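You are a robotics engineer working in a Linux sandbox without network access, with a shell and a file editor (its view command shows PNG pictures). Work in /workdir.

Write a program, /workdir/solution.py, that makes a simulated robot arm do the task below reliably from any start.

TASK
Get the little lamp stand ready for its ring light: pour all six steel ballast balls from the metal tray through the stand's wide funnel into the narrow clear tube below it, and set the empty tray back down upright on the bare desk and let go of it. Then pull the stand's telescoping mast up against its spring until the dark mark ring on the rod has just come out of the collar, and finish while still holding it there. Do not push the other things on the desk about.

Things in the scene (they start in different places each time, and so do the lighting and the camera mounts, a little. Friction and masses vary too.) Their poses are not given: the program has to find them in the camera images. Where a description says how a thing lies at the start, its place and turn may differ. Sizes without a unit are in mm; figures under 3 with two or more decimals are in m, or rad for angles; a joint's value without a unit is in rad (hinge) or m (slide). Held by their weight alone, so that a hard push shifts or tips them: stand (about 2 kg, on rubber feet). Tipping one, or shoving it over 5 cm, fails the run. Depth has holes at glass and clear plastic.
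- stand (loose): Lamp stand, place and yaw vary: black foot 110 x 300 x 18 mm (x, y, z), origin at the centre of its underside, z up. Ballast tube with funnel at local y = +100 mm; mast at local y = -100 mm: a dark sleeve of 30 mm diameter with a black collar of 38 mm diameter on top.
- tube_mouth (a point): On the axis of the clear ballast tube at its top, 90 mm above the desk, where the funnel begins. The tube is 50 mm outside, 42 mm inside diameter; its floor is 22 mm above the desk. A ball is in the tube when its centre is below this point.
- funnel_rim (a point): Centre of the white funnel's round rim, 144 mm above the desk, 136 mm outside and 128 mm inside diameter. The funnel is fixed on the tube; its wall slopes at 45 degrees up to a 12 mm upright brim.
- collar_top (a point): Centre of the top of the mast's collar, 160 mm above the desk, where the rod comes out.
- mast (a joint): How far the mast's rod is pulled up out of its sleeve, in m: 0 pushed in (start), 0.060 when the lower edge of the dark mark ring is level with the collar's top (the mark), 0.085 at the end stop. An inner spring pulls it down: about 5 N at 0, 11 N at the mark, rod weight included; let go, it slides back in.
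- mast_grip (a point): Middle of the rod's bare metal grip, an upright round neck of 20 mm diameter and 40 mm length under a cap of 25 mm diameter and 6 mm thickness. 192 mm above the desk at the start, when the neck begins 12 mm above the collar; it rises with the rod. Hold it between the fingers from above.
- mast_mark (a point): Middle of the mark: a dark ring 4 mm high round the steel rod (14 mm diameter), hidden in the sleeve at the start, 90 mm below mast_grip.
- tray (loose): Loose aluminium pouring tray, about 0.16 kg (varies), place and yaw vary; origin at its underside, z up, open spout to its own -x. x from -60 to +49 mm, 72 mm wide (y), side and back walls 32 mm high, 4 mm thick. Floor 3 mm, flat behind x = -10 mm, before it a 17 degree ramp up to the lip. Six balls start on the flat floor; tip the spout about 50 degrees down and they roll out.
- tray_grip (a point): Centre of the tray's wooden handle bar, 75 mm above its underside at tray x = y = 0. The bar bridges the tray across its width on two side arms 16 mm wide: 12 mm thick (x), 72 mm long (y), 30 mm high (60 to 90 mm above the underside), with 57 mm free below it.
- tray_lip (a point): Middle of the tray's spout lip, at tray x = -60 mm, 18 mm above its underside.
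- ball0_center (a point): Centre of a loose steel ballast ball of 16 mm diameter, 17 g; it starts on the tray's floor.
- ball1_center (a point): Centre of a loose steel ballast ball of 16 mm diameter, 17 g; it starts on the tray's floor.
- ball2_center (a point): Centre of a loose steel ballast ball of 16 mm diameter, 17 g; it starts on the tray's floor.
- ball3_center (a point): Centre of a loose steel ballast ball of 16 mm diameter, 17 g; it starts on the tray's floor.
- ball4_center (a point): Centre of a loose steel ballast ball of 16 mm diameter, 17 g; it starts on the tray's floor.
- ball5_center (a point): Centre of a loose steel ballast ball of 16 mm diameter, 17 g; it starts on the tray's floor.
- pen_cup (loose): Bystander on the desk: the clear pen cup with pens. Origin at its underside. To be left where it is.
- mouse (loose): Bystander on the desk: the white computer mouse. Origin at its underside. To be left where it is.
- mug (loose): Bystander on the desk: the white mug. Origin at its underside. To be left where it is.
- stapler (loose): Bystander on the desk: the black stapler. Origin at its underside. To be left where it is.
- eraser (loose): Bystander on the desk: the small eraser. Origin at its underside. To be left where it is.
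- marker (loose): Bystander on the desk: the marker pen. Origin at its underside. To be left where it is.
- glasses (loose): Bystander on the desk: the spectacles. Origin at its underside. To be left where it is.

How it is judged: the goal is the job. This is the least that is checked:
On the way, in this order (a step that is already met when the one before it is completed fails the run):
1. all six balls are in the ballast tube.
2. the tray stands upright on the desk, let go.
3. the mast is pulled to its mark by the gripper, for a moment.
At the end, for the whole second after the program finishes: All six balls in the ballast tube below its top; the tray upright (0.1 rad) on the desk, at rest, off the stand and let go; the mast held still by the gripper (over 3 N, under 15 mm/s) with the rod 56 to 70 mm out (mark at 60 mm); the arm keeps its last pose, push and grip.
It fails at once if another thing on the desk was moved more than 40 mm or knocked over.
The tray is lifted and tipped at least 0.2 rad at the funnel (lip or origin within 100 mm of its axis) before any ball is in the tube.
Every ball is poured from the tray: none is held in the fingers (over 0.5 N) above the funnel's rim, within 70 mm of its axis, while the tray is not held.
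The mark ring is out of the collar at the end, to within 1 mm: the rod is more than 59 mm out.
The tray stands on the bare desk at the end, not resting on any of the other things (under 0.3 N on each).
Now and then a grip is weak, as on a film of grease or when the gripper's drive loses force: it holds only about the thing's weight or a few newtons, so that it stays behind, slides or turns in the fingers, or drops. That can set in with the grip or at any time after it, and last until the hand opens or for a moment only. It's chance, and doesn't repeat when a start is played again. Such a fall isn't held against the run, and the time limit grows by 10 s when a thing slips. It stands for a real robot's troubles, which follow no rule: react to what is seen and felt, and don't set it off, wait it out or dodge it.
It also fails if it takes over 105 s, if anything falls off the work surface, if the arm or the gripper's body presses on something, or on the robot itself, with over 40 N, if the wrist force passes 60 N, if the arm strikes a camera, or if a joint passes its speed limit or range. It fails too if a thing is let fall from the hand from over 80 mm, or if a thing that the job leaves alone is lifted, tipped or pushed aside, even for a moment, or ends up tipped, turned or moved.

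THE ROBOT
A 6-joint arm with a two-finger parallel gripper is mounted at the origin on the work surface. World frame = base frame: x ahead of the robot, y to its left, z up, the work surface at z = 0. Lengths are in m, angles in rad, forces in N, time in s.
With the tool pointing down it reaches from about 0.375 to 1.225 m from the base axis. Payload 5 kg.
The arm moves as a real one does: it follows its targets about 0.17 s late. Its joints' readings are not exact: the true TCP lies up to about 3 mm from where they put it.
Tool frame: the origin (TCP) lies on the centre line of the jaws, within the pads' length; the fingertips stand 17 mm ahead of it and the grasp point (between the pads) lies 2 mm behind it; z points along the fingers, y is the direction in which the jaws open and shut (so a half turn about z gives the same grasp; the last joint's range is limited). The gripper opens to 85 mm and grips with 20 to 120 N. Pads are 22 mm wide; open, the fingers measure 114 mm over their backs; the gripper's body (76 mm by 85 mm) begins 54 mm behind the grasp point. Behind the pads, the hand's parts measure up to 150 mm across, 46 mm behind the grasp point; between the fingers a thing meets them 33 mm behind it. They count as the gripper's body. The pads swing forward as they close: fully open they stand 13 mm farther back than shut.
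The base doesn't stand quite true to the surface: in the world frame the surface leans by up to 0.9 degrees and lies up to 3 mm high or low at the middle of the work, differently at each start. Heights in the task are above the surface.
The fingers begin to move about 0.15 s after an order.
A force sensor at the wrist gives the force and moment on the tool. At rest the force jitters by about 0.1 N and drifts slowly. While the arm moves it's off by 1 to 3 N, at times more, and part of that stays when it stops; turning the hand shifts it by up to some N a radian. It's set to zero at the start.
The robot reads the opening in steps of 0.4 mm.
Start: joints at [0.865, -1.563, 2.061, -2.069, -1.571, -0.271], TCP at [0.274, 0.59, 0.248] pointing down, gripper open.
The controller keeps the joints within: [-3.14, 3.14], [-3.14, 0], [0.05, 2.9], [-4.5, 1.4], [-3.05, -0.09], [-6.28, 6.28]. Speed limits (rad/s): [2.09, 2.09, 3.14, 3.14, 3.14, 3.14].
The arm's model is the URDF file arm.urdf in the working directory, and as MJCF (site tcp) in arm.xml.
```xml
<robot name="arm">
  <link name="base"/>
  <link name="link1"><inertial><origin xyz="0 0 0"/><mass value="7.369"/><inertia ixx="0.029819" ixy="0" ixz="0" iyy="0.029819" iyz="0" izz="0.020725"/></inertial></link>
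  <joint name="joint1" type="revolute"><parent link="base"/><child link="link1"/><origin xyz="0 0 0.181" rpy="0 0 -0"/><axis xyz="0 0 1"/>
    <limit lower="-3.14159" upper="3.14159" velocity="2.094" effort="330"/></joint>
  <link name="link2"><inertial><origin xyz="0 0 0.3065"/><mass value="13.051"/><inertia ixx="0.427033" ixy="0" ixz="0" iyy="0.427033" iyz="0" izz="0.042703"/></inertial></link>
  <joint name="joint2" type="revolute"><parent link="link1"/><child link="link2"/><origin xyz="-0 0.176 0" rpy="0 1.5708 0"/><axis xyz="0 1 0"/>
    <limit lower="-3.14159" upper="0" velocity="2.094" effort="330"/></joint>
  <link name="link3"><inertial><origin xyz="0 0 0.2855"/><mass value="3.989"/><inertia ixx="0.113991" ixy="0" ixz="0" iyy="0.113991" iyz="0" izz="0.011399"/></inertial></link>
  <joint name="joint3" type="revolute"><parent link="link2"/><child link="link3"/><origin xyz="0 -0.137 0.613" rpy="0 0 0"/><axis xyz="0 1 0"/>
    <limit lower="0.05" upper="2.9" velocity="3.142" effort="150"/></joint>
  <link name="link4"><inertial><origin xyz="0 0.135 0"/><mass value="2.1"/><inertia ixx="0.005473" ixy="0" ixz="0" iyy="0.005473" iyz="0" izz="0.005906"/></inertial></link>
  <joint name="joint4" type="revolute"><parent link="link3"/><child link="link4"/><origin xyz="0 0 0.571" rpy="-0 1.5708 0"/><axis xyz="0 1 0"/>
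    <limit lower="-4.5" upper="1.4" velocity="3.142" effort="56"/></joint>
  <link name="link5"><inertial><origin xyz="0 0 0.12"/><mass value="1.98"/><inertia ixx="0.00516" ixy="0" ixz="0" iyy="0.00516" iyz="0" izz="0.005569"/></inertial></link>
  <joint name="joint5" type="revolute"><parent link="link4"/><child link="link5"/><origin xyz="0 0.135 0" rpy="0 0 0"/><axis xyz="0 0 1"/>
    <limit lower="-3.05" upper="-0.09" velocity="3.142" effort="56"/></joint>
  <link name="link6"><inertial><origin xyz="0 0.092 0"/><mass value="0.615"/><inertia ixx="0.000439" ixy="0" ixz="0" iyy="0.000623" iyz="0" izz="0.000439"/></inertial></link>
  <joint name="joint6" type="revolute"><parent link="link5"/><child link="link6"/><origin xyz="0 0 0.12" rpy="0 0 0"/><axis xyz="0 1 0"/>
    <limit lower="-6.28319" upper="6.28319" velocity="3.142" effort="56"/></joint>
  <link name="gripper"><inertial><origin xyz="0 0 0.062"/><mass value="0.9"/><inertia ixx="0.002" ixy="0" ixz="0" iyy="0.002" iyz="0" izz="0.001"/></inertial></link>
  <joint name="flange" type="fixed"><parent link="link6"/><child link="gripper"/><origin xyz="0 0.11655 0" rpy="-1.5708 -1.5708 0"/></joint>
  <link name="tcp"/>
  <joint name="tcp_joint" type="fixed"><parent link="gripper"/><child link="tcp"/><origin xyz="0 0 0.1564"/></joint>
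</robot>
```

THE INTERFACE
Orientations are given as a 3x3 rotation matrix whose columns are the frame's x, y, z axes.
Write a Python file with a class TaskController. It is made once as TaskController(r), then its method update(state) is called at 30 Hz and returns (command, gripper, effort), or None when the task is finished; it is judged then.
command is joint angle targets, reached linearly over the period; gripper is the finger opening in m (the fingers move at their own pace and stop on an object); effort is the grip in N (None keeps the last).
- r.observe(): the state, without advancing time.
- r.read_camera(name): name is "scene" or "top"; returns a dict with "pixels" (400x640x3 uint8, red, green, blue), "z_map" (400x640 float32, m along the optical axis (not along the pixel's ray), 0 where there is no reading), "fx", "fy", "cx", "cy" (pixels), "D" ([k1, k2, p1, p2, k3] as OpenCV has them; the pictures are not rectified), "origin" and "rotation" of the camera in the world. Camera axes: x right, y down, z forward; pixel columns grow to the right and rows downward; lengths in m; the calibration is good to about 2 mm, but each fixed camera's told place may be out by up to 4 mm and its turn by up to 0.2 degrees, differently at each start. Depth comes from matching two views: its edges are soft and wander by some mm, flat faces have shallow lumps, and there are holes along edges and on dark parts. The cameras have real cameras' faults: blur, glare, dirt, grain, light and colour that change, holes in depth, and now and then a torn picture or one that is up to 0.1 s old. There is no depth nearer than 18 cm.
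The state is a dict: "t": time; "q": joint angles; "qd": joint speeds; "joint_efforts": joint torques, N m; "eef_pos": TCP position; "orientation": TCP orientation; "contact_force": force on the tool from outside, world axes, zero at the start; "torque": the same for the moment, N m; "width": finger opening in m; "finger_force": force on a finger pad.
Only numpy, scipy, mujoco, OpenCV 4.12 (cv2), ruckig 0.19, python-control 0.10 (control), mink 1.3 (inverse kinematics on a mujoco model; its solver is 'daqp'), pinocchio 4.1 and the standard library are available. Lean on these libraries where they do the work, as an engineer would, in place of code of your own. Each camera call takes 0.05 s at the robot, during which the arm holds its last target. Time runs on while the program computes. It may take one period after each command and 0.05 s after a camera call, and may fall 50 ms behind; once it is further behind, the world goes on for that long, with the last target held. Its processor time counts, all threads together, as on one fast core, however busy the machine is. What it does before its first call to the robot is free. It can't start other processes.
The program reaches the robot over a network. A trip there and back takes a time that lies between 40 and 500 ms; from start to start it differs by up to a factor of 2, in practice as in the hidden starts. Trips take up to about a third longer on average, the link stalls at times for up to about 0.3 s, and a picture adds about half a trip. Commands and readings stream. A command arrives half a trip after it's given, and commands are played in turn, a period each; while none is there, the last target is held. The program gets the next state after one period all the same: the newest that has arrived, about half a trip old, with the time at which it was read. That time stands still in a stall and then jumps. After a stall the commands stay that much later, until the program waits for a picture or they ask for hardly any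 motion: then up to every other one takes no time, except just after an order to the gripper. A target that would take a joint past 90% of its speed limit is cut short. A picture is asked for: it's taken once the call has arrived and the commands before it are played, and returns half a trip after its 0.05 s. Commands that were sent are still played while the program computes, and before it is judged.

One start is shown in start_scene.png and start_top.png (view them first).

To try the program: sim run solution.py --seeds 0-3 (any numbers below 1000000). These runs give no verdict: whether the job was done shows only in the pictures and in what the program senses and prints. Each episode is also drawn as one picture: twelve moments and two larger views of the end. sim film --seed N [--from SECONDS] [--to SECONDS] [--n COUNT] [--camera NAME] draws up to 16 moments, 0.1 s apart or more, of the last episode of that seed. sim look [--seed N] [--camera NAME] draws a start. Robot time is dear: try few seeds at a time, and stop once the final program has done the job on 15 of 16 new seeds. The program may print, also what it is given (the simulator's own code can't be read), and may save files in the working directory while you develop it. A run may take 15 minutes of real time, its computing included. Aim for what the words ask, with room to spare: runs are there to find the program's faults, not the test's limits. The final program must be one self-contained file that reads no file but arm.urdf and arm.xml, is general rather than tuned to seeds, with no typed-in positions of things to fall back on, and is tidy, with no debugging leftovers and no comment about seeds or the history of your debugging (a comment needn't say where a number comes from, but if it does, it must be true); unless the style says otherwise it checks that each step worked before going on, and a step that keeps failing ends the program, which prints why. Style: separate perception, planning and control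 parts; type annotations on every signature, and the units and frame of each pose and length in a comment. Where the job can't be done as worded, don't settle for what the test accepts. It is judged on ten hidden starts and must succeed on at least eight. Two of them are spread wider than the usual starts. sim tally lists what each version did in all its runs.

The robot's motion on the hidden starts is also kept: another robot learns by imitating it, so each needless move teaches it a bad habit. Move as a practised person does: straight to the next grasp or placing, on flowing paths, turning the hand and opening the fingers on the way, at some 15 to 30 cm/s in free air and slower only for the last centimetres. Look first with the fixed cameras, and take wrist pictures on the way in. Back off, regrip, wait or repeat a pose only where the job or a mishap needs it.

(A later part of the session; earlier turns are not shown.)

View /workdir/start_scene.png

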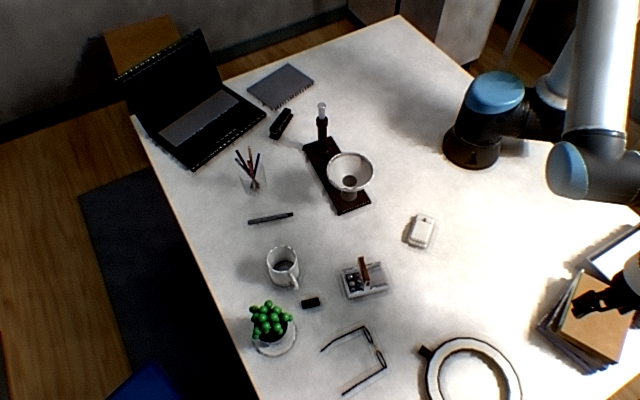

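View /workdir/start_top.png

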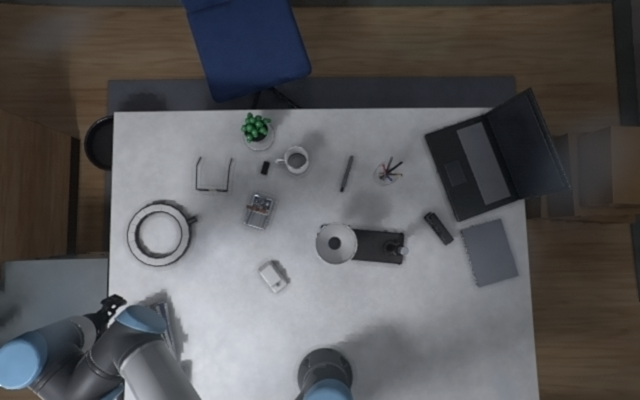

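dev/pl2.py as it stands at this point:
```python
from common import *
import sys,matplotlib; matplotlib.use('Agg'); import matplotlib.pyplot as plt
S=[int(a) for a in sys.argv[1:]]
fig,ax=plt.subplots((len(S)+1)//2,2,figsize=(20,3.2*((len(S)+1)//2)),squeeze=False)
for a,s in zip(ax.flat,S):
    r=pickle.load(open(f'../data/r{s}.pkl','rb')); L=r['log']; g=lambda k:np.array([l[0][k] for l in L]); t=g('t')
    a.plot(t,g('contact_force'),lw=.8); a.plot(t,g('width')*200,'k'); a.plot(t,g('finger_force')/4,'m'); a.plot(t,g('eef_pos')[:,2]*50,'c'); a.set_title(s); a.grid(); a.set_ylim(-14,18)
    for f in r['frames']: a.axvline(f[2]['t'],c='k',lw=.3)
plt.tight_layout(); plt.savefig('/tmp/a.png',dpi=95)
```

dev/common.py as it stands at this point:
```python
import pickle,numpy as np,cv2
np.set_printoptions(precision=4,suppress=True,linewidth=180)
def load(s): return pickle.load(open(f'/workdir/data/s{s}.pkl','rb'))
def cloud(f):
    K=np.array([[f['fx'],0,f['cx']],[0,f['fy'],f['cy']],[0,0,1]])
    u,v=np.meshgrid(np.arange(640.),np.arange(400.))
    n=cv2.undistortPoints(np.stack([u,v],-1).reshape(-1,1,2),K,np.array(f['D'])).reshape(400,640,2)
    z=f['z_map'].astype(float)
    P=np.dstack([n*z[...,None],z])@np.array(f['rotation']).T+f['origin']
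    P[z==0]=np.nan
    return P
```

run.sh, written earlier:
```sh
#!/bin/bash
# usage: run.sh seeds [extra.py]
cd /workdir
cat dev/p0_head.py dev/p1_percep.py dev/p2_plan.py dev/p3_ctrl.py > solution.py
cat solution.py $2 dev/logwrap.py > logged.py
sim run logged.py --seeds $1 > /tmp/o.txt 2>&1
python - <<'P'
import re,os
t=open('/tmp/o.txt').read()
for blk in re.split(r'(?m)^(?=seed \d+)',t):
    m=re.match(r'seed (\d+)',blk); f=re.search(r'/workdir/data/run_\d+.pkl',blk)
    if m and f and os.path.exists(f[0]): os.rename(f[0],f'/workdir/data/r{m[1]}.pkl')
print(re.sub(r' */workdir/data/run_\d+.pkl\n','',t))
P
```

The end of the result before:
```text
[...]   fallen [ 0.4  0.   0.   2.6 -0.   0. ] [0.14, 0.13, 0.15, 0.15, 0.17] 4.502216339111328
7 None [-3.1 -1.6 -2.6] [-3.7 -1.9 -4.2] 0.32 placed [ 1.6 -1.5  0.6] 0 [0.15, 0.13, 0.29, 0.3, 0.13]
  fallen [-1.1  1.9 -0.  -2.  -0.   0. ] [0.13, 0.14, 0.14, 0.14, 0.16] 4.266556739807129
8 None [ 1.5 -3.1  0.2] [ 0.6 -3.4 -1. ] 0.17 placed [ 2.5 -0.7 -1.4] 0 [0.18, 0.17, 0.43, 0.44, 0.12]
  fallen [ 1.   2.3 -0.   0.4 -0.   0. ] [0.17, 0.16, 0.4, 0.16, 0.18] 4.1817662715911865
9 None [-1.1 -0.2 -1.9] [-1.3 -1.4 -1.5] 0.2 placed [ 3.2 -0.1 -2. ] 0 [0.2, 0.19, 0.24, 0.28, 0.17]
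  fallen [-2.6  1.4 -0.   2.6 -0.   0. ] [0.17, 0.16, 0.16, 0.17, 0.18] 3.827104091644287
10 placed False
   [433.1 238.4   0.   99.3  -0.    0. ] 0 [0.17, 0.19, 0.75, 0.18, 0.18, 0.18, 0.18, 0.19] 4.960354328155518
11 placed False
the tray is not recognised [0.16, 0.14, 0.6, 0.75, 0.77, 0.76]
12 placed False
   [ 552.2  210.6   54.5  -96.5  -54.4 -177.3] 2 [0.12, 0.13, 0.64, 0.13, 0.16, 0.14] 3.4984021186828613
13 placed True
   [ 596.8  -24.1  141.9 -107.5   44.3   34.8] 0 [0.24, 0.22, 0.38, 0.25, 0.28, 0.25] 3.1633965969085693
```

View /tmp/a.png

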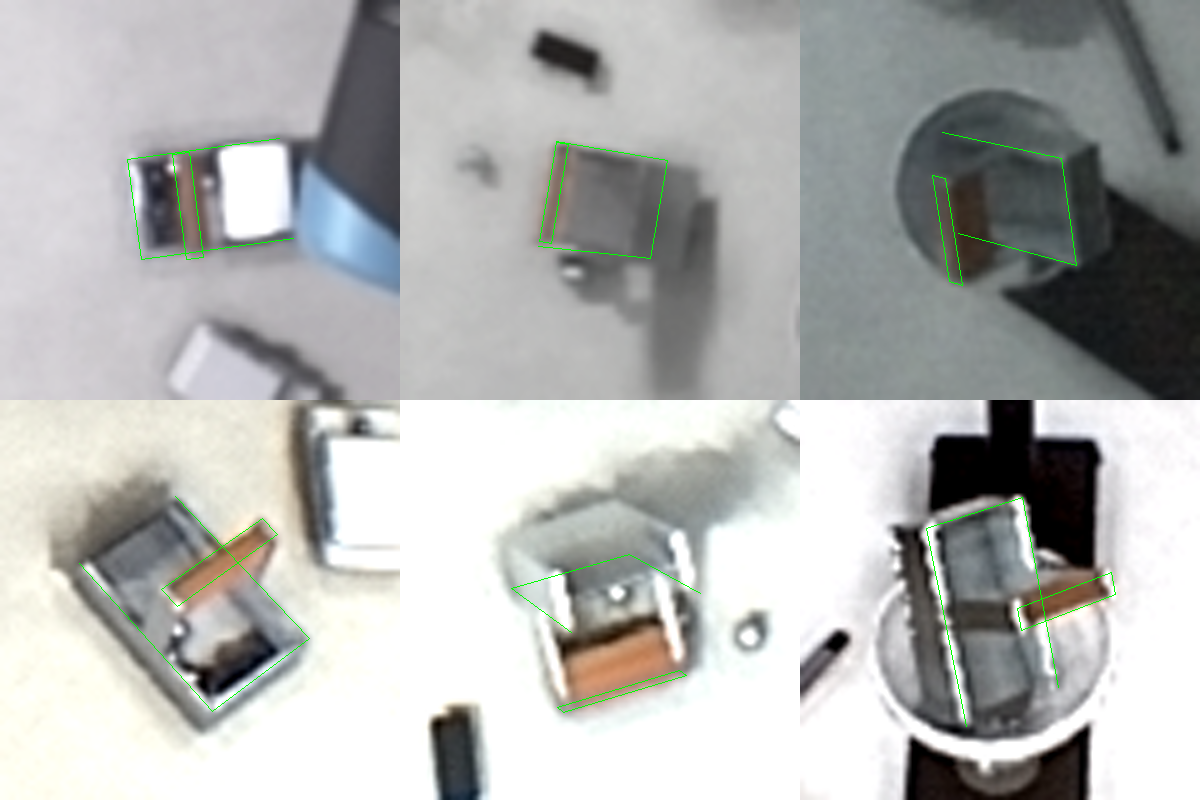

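```bash
cd /workdir/dev; ./run.sh 20-23; python pl2.py 20 21 22 23
```

View /tmp/a.png

```text
seed 20: ran (19.74 s, 0.34 s of it while the program computed)
  peaks (forces smoothed over 0.04 s; joint_speed as a share of its limit): {'wrist_N': 11.98, 'joint_speed': 0.43}
  printed:
    fill 0.0194 True
    lifted 0.0643 seen 0.0643 [  0.9  -1.2 -11.7]
    Done: the mast is held 64 mm out.
seed 21: ran (20.21 s, 0.49 s of it while the program computed)
  peaks (forces smoothed over 0.04 s; joint_speed as a share of its limit): {'wrist_N': 11.99, 'joint_speed': 0.31}
  printed:
    fill 0.0204 True
    lifted 0.0643 seen 0.0653 [  1.5  -1.  -11.8]
    Done: the mast is held 64 mm out.
seed 22: ran (18.49 s, 0.51 s of it while the program computed)
  peaks (forces smoothed over 0.04 s; joint_speed as a share of its limit): {'wrist_N': 12.08, 'joint_speed': 0.48}
  printed:
    fill 0.0191 True
    lifted 0.0638 seen 0.0638 [  1.8  -0.5 -11.6]
    Done: the mast is held 64 mm out.
seed 23: ran (19.87 s, 0.34 s of it while the program computed)
  peaks (forces smoothed over 0.04 s; joint_speed as a share of its limit): {'wrist_N': 34.22, 'joint_speed': 0.39}
  printed:
    fill 0.0151 True
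    lifted 0.0643 seen 0.0633 [  1.2  -1.5 -12. ]
    Done: the mast is held 64 mm out.
seed 20 drawn, picture: /workdir/pics/film_34_20.png
seed 21 drawn, picture: /workdir/pics/film_34_21.png
seed 22 drawn, picture: /workdir/pics/film_34_22.png
seed 23 drawn, picture: /workdir/pics/film_34_23.png
4 run
```

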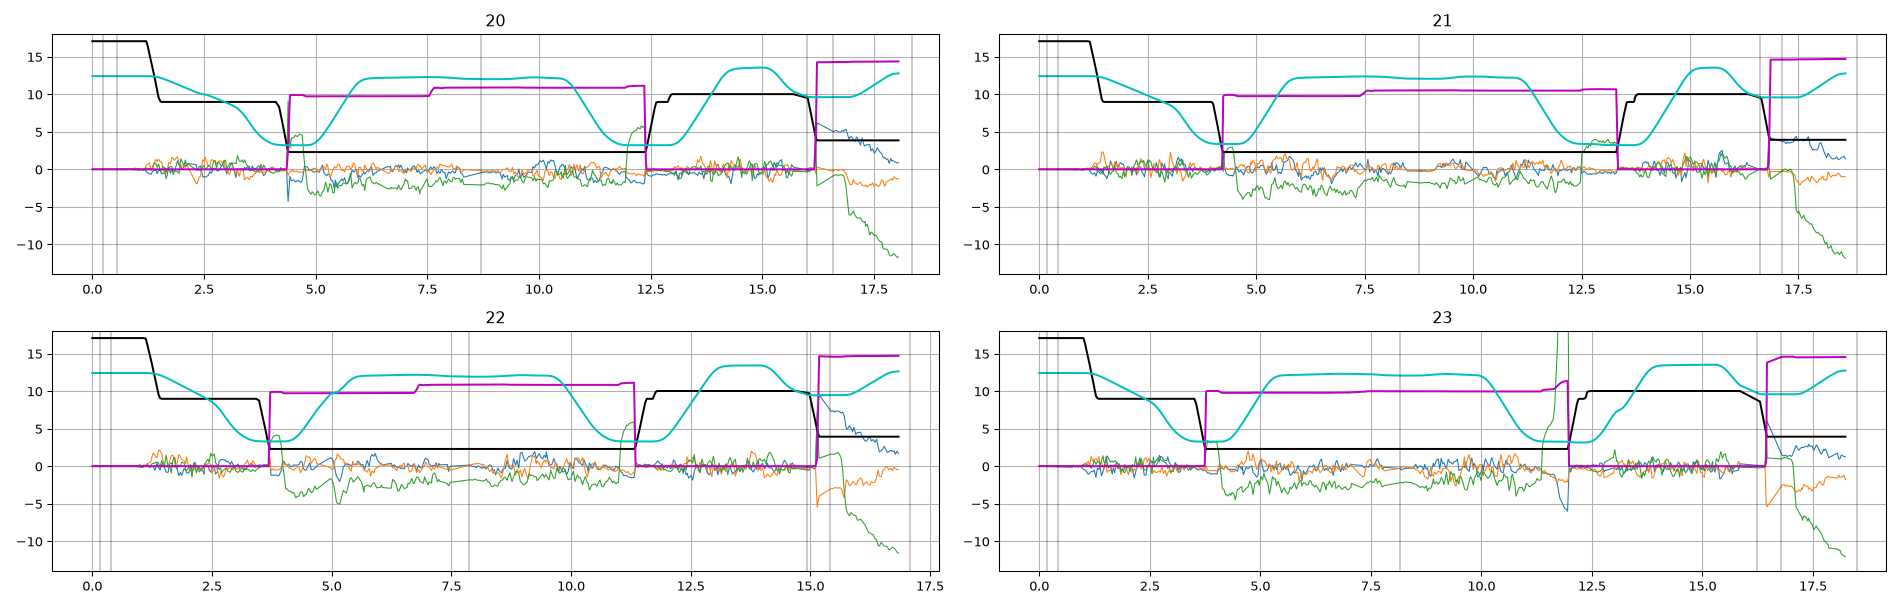

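```bash
cd /workdir/dev; python - <<'E'
from common import *
for s,a,b in((23,10.95,12.1),(21,12.2,13.4),(20,11.6,12.4)):
  L=pickle.load(open(f'../data/r{s}.pkl','rb'))['log']; print(s)
  for st,o,p in L:
    if a<st['t']<b: print('%.3f z%.4f cmd %.4f F%.1f qd%.3f dq %.4f'%(st['t'],st['eef_pos'][2],p[2],st['contact_force'][2],abs(st['qd']).max(),abs(st['q']-o[0]).max()),o[1:])
E
```

```text
23
10.983 z0.0851 cmd 0.0680 F-3.1 qd0.216 dq 0.0436 (0.0, 20.0)
11.017 z0.0820 cmd 0.0680 F-2.3 qd0.196 dq 0.0367 (0.0, 20.0)
11.058 z0.0784 cmd 0.0680 F-2.5 qd0.171 dq 0.0290 (0.0, 20.0)
11.083 z0.0765 cmd 0.0680 F-2.7 qd0.161 dq 0.0249 (0.0, 20.0)
11.117 z0.0741 cmd 0.0680 F-2.7 qd0.144 dq 0.0198 (0.0, 20.0)
11.142 z0.0726 cmd 0.0680 F-2.5 qd0.128 dq 0.0164 (0.0, 20.0)
11.183 z0.0703 cmd 0.0680 F-2.3 qd0.099 dq 0.0116 (0.0, 20.0)
11.217 z0.0689 cmd 0.0680 F-2.2 qd0.080 dq 0.0086 (0.0, 20.0)
11.258 z0.0676 cmd 0.0680 F-1.6 qd0.058 dq 0.0057 (0.0, 20.0)
11.258 z0.0676 cmd 0.0680 F-1.6 qd0.058 dq 0.0057 (0.0, 20.0)
11.292 z0.0668 cmd 0.0680 F-1.9 qd0.040 dq 0.0041 (0.0, 20.0)
11.350 z0.0660 cmd 0.0680 F-1.8 qd0.025 dq 0.0022 (0.0, 20.0)
11.383 z0.0658 cmd 0.0680 F2.8 qd0.020 dq 0.0016 (0.0, 20.0)
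11.425 z0.0657 cmd 0.0678 F4.0 qd0.010 dq 0.0014 (0.0, 20.0)
11.450 z0.0657 cmd 0.0672 F4.3 qd0.011 dq 0.0023 (0.0, 20.0)
11.483 z0.0657 cmd 0.0666 F4.8 qd0.006 dq 0.0033 (0.0, 20.0)
11.508 z0.0657 cmd 0.0662 F5.2 qd0.003 dq 0.0041 (0.0, 20.0)
11.533 z0.0657 cmd 0.0659 F5.4 qd0.003 dq 0.0046 (0.0, 20.0)
11.558 z0.0657 cmd 0.0658 F5.5 qd0.004 dq 0.0049 (0.0, 20.0)
11.625 z0.0657 cmd 0.0658 F6.3 qd0.004 dq 0.0047 (0.0, 20.0)
11.625 z0.0657 cmd 0.0658 F6.3 qd0.004 dq 0.0047 (0.045, 20.0)
11.658 z0.0656 cmd 0.0658 F8.0 qd0.011 dq 0.0044 (0.045, 20.0)
11.717 z0.0654 cmd 0.0658 F15.6 qd0.026 dq 0.0034 (0.045, 20.0)
11.750 z0.0654 cmd 0.0658 F21.7 qd0.026 dq 0.0028 (0.045, 20.0)
11.775 z0.0653 cmd 0.0658 F25.1 qd0.025 dq 0.0026 (0.045, 20.0)
11.800 z0.0653 cmd 0.0658 F27.9 qd0.022 dq 0.0024 (0.045, 20.0)
11.833 z0.0653 cmd 0.0658 F30.8 qd0.018 dq 0.0021 (0.045, 20.0)
11.883 z0.0653 cmd 0.0658 F33.3 qd0.011 dq 0.0020 (0.045, 20.0)
11.925 z0.0652 cmd 0.0658 F34.5 qd0.010 dq 0.0021 (0.045, 20.0)
11.950 z0.0652 cmd 0.0658 F34.9 qd0.006 dq 0.0021 (0.045, 20.0)
11.983 z0.0647 cmd 0.0658 F-0.2 qd0.029 dq 0.0016 (0.045, 20.0)
12.017 z0.0639 cmd 0.0658 F-0.5 qd0.021 dq 0.0007 (0.045, 20.0)
12.058 z0.0635 cmd 0.0658 F-0.2 qd0.006 dq 0.0003 (0.05, 20.0)
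12.092 z0.0633 cmd 0.0660 F0.1 qd0.003 dq 0.0003 (0.05, 20.0)
21
12.208 z0.0751 cmd 0.0680 F-2.0 qd0.138 dq 0.0185 (0.0, 20.0)
12.242 z0.0732 cmd 0.0680 F-1.6 qd0.118 dq 0.0142 (0.0, 20.0)
12.275 z0.0717 cmd 0.0680 F-2.1 qd0.097 dq 0.0106 (0.0, 20.0)
12.292 z0.0710 cmd 0.0680 F-1.9 qd0.087 dq 0.0091 (0.0, 20.0)
12.325 z0.0699 cmd 0.0680 F-2.2 qd0.065 dq 0.0065 (0.0, 20.0)
12.375 z0.0688 cmd 0.0680 F-2.2 qd0.040 dq 0.0039 (0.0, 20.0)
12.375 z0.0688 cmd 0.0680 F-2.2 qd0.040 dq 0.0039 (0.0, 20.0)
12.408 z0.0683 cmd 0.0680 F-2.1 qd0.028 dq 0.0028 (0.0, 20.0)
12.475 z0.0677 cmd 0.0680 F-1.7 qd0.017 dq 0.0015 (0.0, 20.0)
12.475 z0.0677 cmd 0.0678 F-1.7 qd0.017 dq 0.0020 (0.0, 20.0)
12.508 z0.0676 cmd 0.0672 F2.1 qd0.010 dq 0.0028 (0.0, 20.0)
12.558 z0.0676 cmd 0.0665 F2.4 qd0.008 dq 0.0039 (0.0, 20.0)
12.617 z0.0676 cmd 0.0658 F3.0 qd0.003 dq 0.0053 (0.0, 20.0)
12.650 z0.0676 cmd 0.0653 F2.9 qd0.006 dq 0.0064 (0.0, 20.0)
12.675 z0.0676 cmd 0.0650 F3.4 qd0.002 dq 0.0069 (0.0, 20.0)
12.708 z0.0676 cmd 0.0650 F3.1 qd0.003 dq 0.0069 (0.0, 20.0)
12.717 z0.0676 cmd 0.0650 F3.3 qd0.002 dq 0.0069 (0.0, 20.0)
12.750 z0.0675 cmd 0.0650 F3.8 qd0.006 dq 0.0067 (0.0, 20.0)
12.808 z0.0673 cmd 0.0650 F4.0 qd0.021 dq 0.0060 (0.0, 20.0)
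12.842 z0.0669 cmd 0.0650 F3.9 qd0.029 dq 0.0052 (0.0, 20.0)
12.875 z0.0665 cmd 0.0650 F3.9 qd0.029 dq 0.0042 (0.0, 20.0)
12.900 z0.0662 cmd 0.0650 F3.6 qd0.030 dq 0.0034 (0.0, 20.0)
12.925 z0.0659 cmd 0.0650 F3.8 qd0.027 dq 0.0028 (0.0, 20.0)
12.967 z0.0655 cmd 0.0650 F3.6 qd0.021 dq 0.0018 (0.0, 20.0)
12.992 z0.0653 cmd 0.0650 F3.8 qd0.016 dq 0.0014 (0.045, 20.0)
13.025 z0.0651 cmd 0.0650 F3.5 qd0.010 dq 0.0009 (0.045, 20.0)
13.075 z0.0649 cmd 0.0650 F3.8 qd0.006 dq 0.0006 (0.045, 20.0)
13.108 z0.0648 cmd 0.0650 F4.0 qd0.005 dq 0.0004 (0.045, 20.0)
13.142 z0.0647 cmd 0.0650 F3.6 qd0.004 dq 0.0003 (0.045, 20.0)
13.175 z0.0647 cmd 0.0650 F3.5 qd0.001 dq 0.0003 (0.045, 20.0)
13.200 z0.0647 cmd 0.0650 F3.6 qd0.004 dq 0.0002 (0.045, 20.0)
13.233 z0.0647 cmd 0.0650 F3.4 qd0.004 dq 0.0002 (0.045, 20.0)
13.258 z0.0646 cmd 0.0650 F3.6 qd0.003 dq 0.0002 (0.045, 20.0)
13.300 z0.0646 cmd 0.0650 F3.5 qd0.003 dq 0.0002 (0.045, 20.0)
13.342 z0.0645 cmd 0.0650 F-0.1 qd0.004 dq 0.0001 (0.045, 20.0)
13.383 z0.0645 cmd 0.0650 F0.2 qd0.005 dq 0.0000 (0.045, 20.0)
20
11.625 z0.0772 cmd 0.0680 F-1.7 qd0.238 dq 0.0399 (0.0, 20.0)
11.633 z0.0765 cmd 0.0680 F-1.9 qd0.232 dq 0.0379 (0.0, 20.0)
11.658 z0.0746 cmd 0.0680 F-1.4 qd0.212 dq 0.0324 (0.0, 20.0)
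11.725 z0.0704 cmd 0.0680 F-2.1 qd0.163 dq 0.0198 (0.0, 20.0)
11.750 z0.0691 cmd 0.0680 F-1.8 qd0.141 dq 0.0160 (0.0, 20.0)
11.775 z0.0680 cmd 0.0680 F-2.1 qd0.120 dq 0.0127 (0.0, 20.0)
11.808 z0.0669 cmd 0.0680 F-2.1 qd0.093 dq 0.0092 (0.0, 20.0)
11.842 z0.0660 cmd 0.0680 F-2.1 qd0.070 dq 0.0066 (0.0, 20.0)
11.900 z0.0650 cmd 0.0680 F-1.6 qd0.038 dq 0.0036 (0.0, 20.0)
11.933 z0.0647 cmd 0.0680 F-1.8 qd0.027 dq 0.0025 (0.0, 20.0)
11.950 z0.0646 cmd 0.0680 F0.1 qd0.023 dq 0.0021 (0.0, 20.0)
11.983 z0.0645 cmd 0.0680 F2.9 qd0.022 dq 0.0014 (0.0, 20.0)
12.025 z0.0644 cmd 0.0680 F3.9 qd0.011 dq 0.0008 (0.045, 20.0)
12.058 z0.0644 cmd 0.0680 F4.5 qd0.007 dq 0.0005 (0.045, 20.0)
12.092 z0.0644 cmd 0.0680 F4.9 qd0.003 dq 0.0003 (0.045, 20.0)
12.125 z0.0644 cmd 0.0680 F5.1 qd0.005 dq 0.0003 (0.045, 20.0)
12.158 z0.0643 cmd 0.0680 F5.2 qd0.003 dq 0.0003 (0.045, 20.0)
12.183 z0.0643 cmd 0.0680 F5.2 qd0.002 dq 0.0003 (0.045, 20.0)
12.217 z0.0643 cmd 0.0680 F5.6 qd0.003 dq 0.0003 (0.045, 20.0)
12.267 z0.0643 cmd 0.0680 F5.4 qd0.002 dq 0.0003 (0.045, 20.0)
12.292 z0.0643 cmd 0.0680 F5.8 qd0.003 dq 0.0003 (0.045, 20.0)
12.325 z0.0643 cmd 0.0680 F5.6 qd0.003 dq 0.0003 (0.045, 20.0)
12.358 z0.0643 cmd 0.0680 F5.7 qd0.004 dq 0.0003 (0.045, 20.0)
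12.392 z0.0643 cmd 0.0680 F1.3 qd0.006 dq 0.0003 (0.045, 20.0)
```

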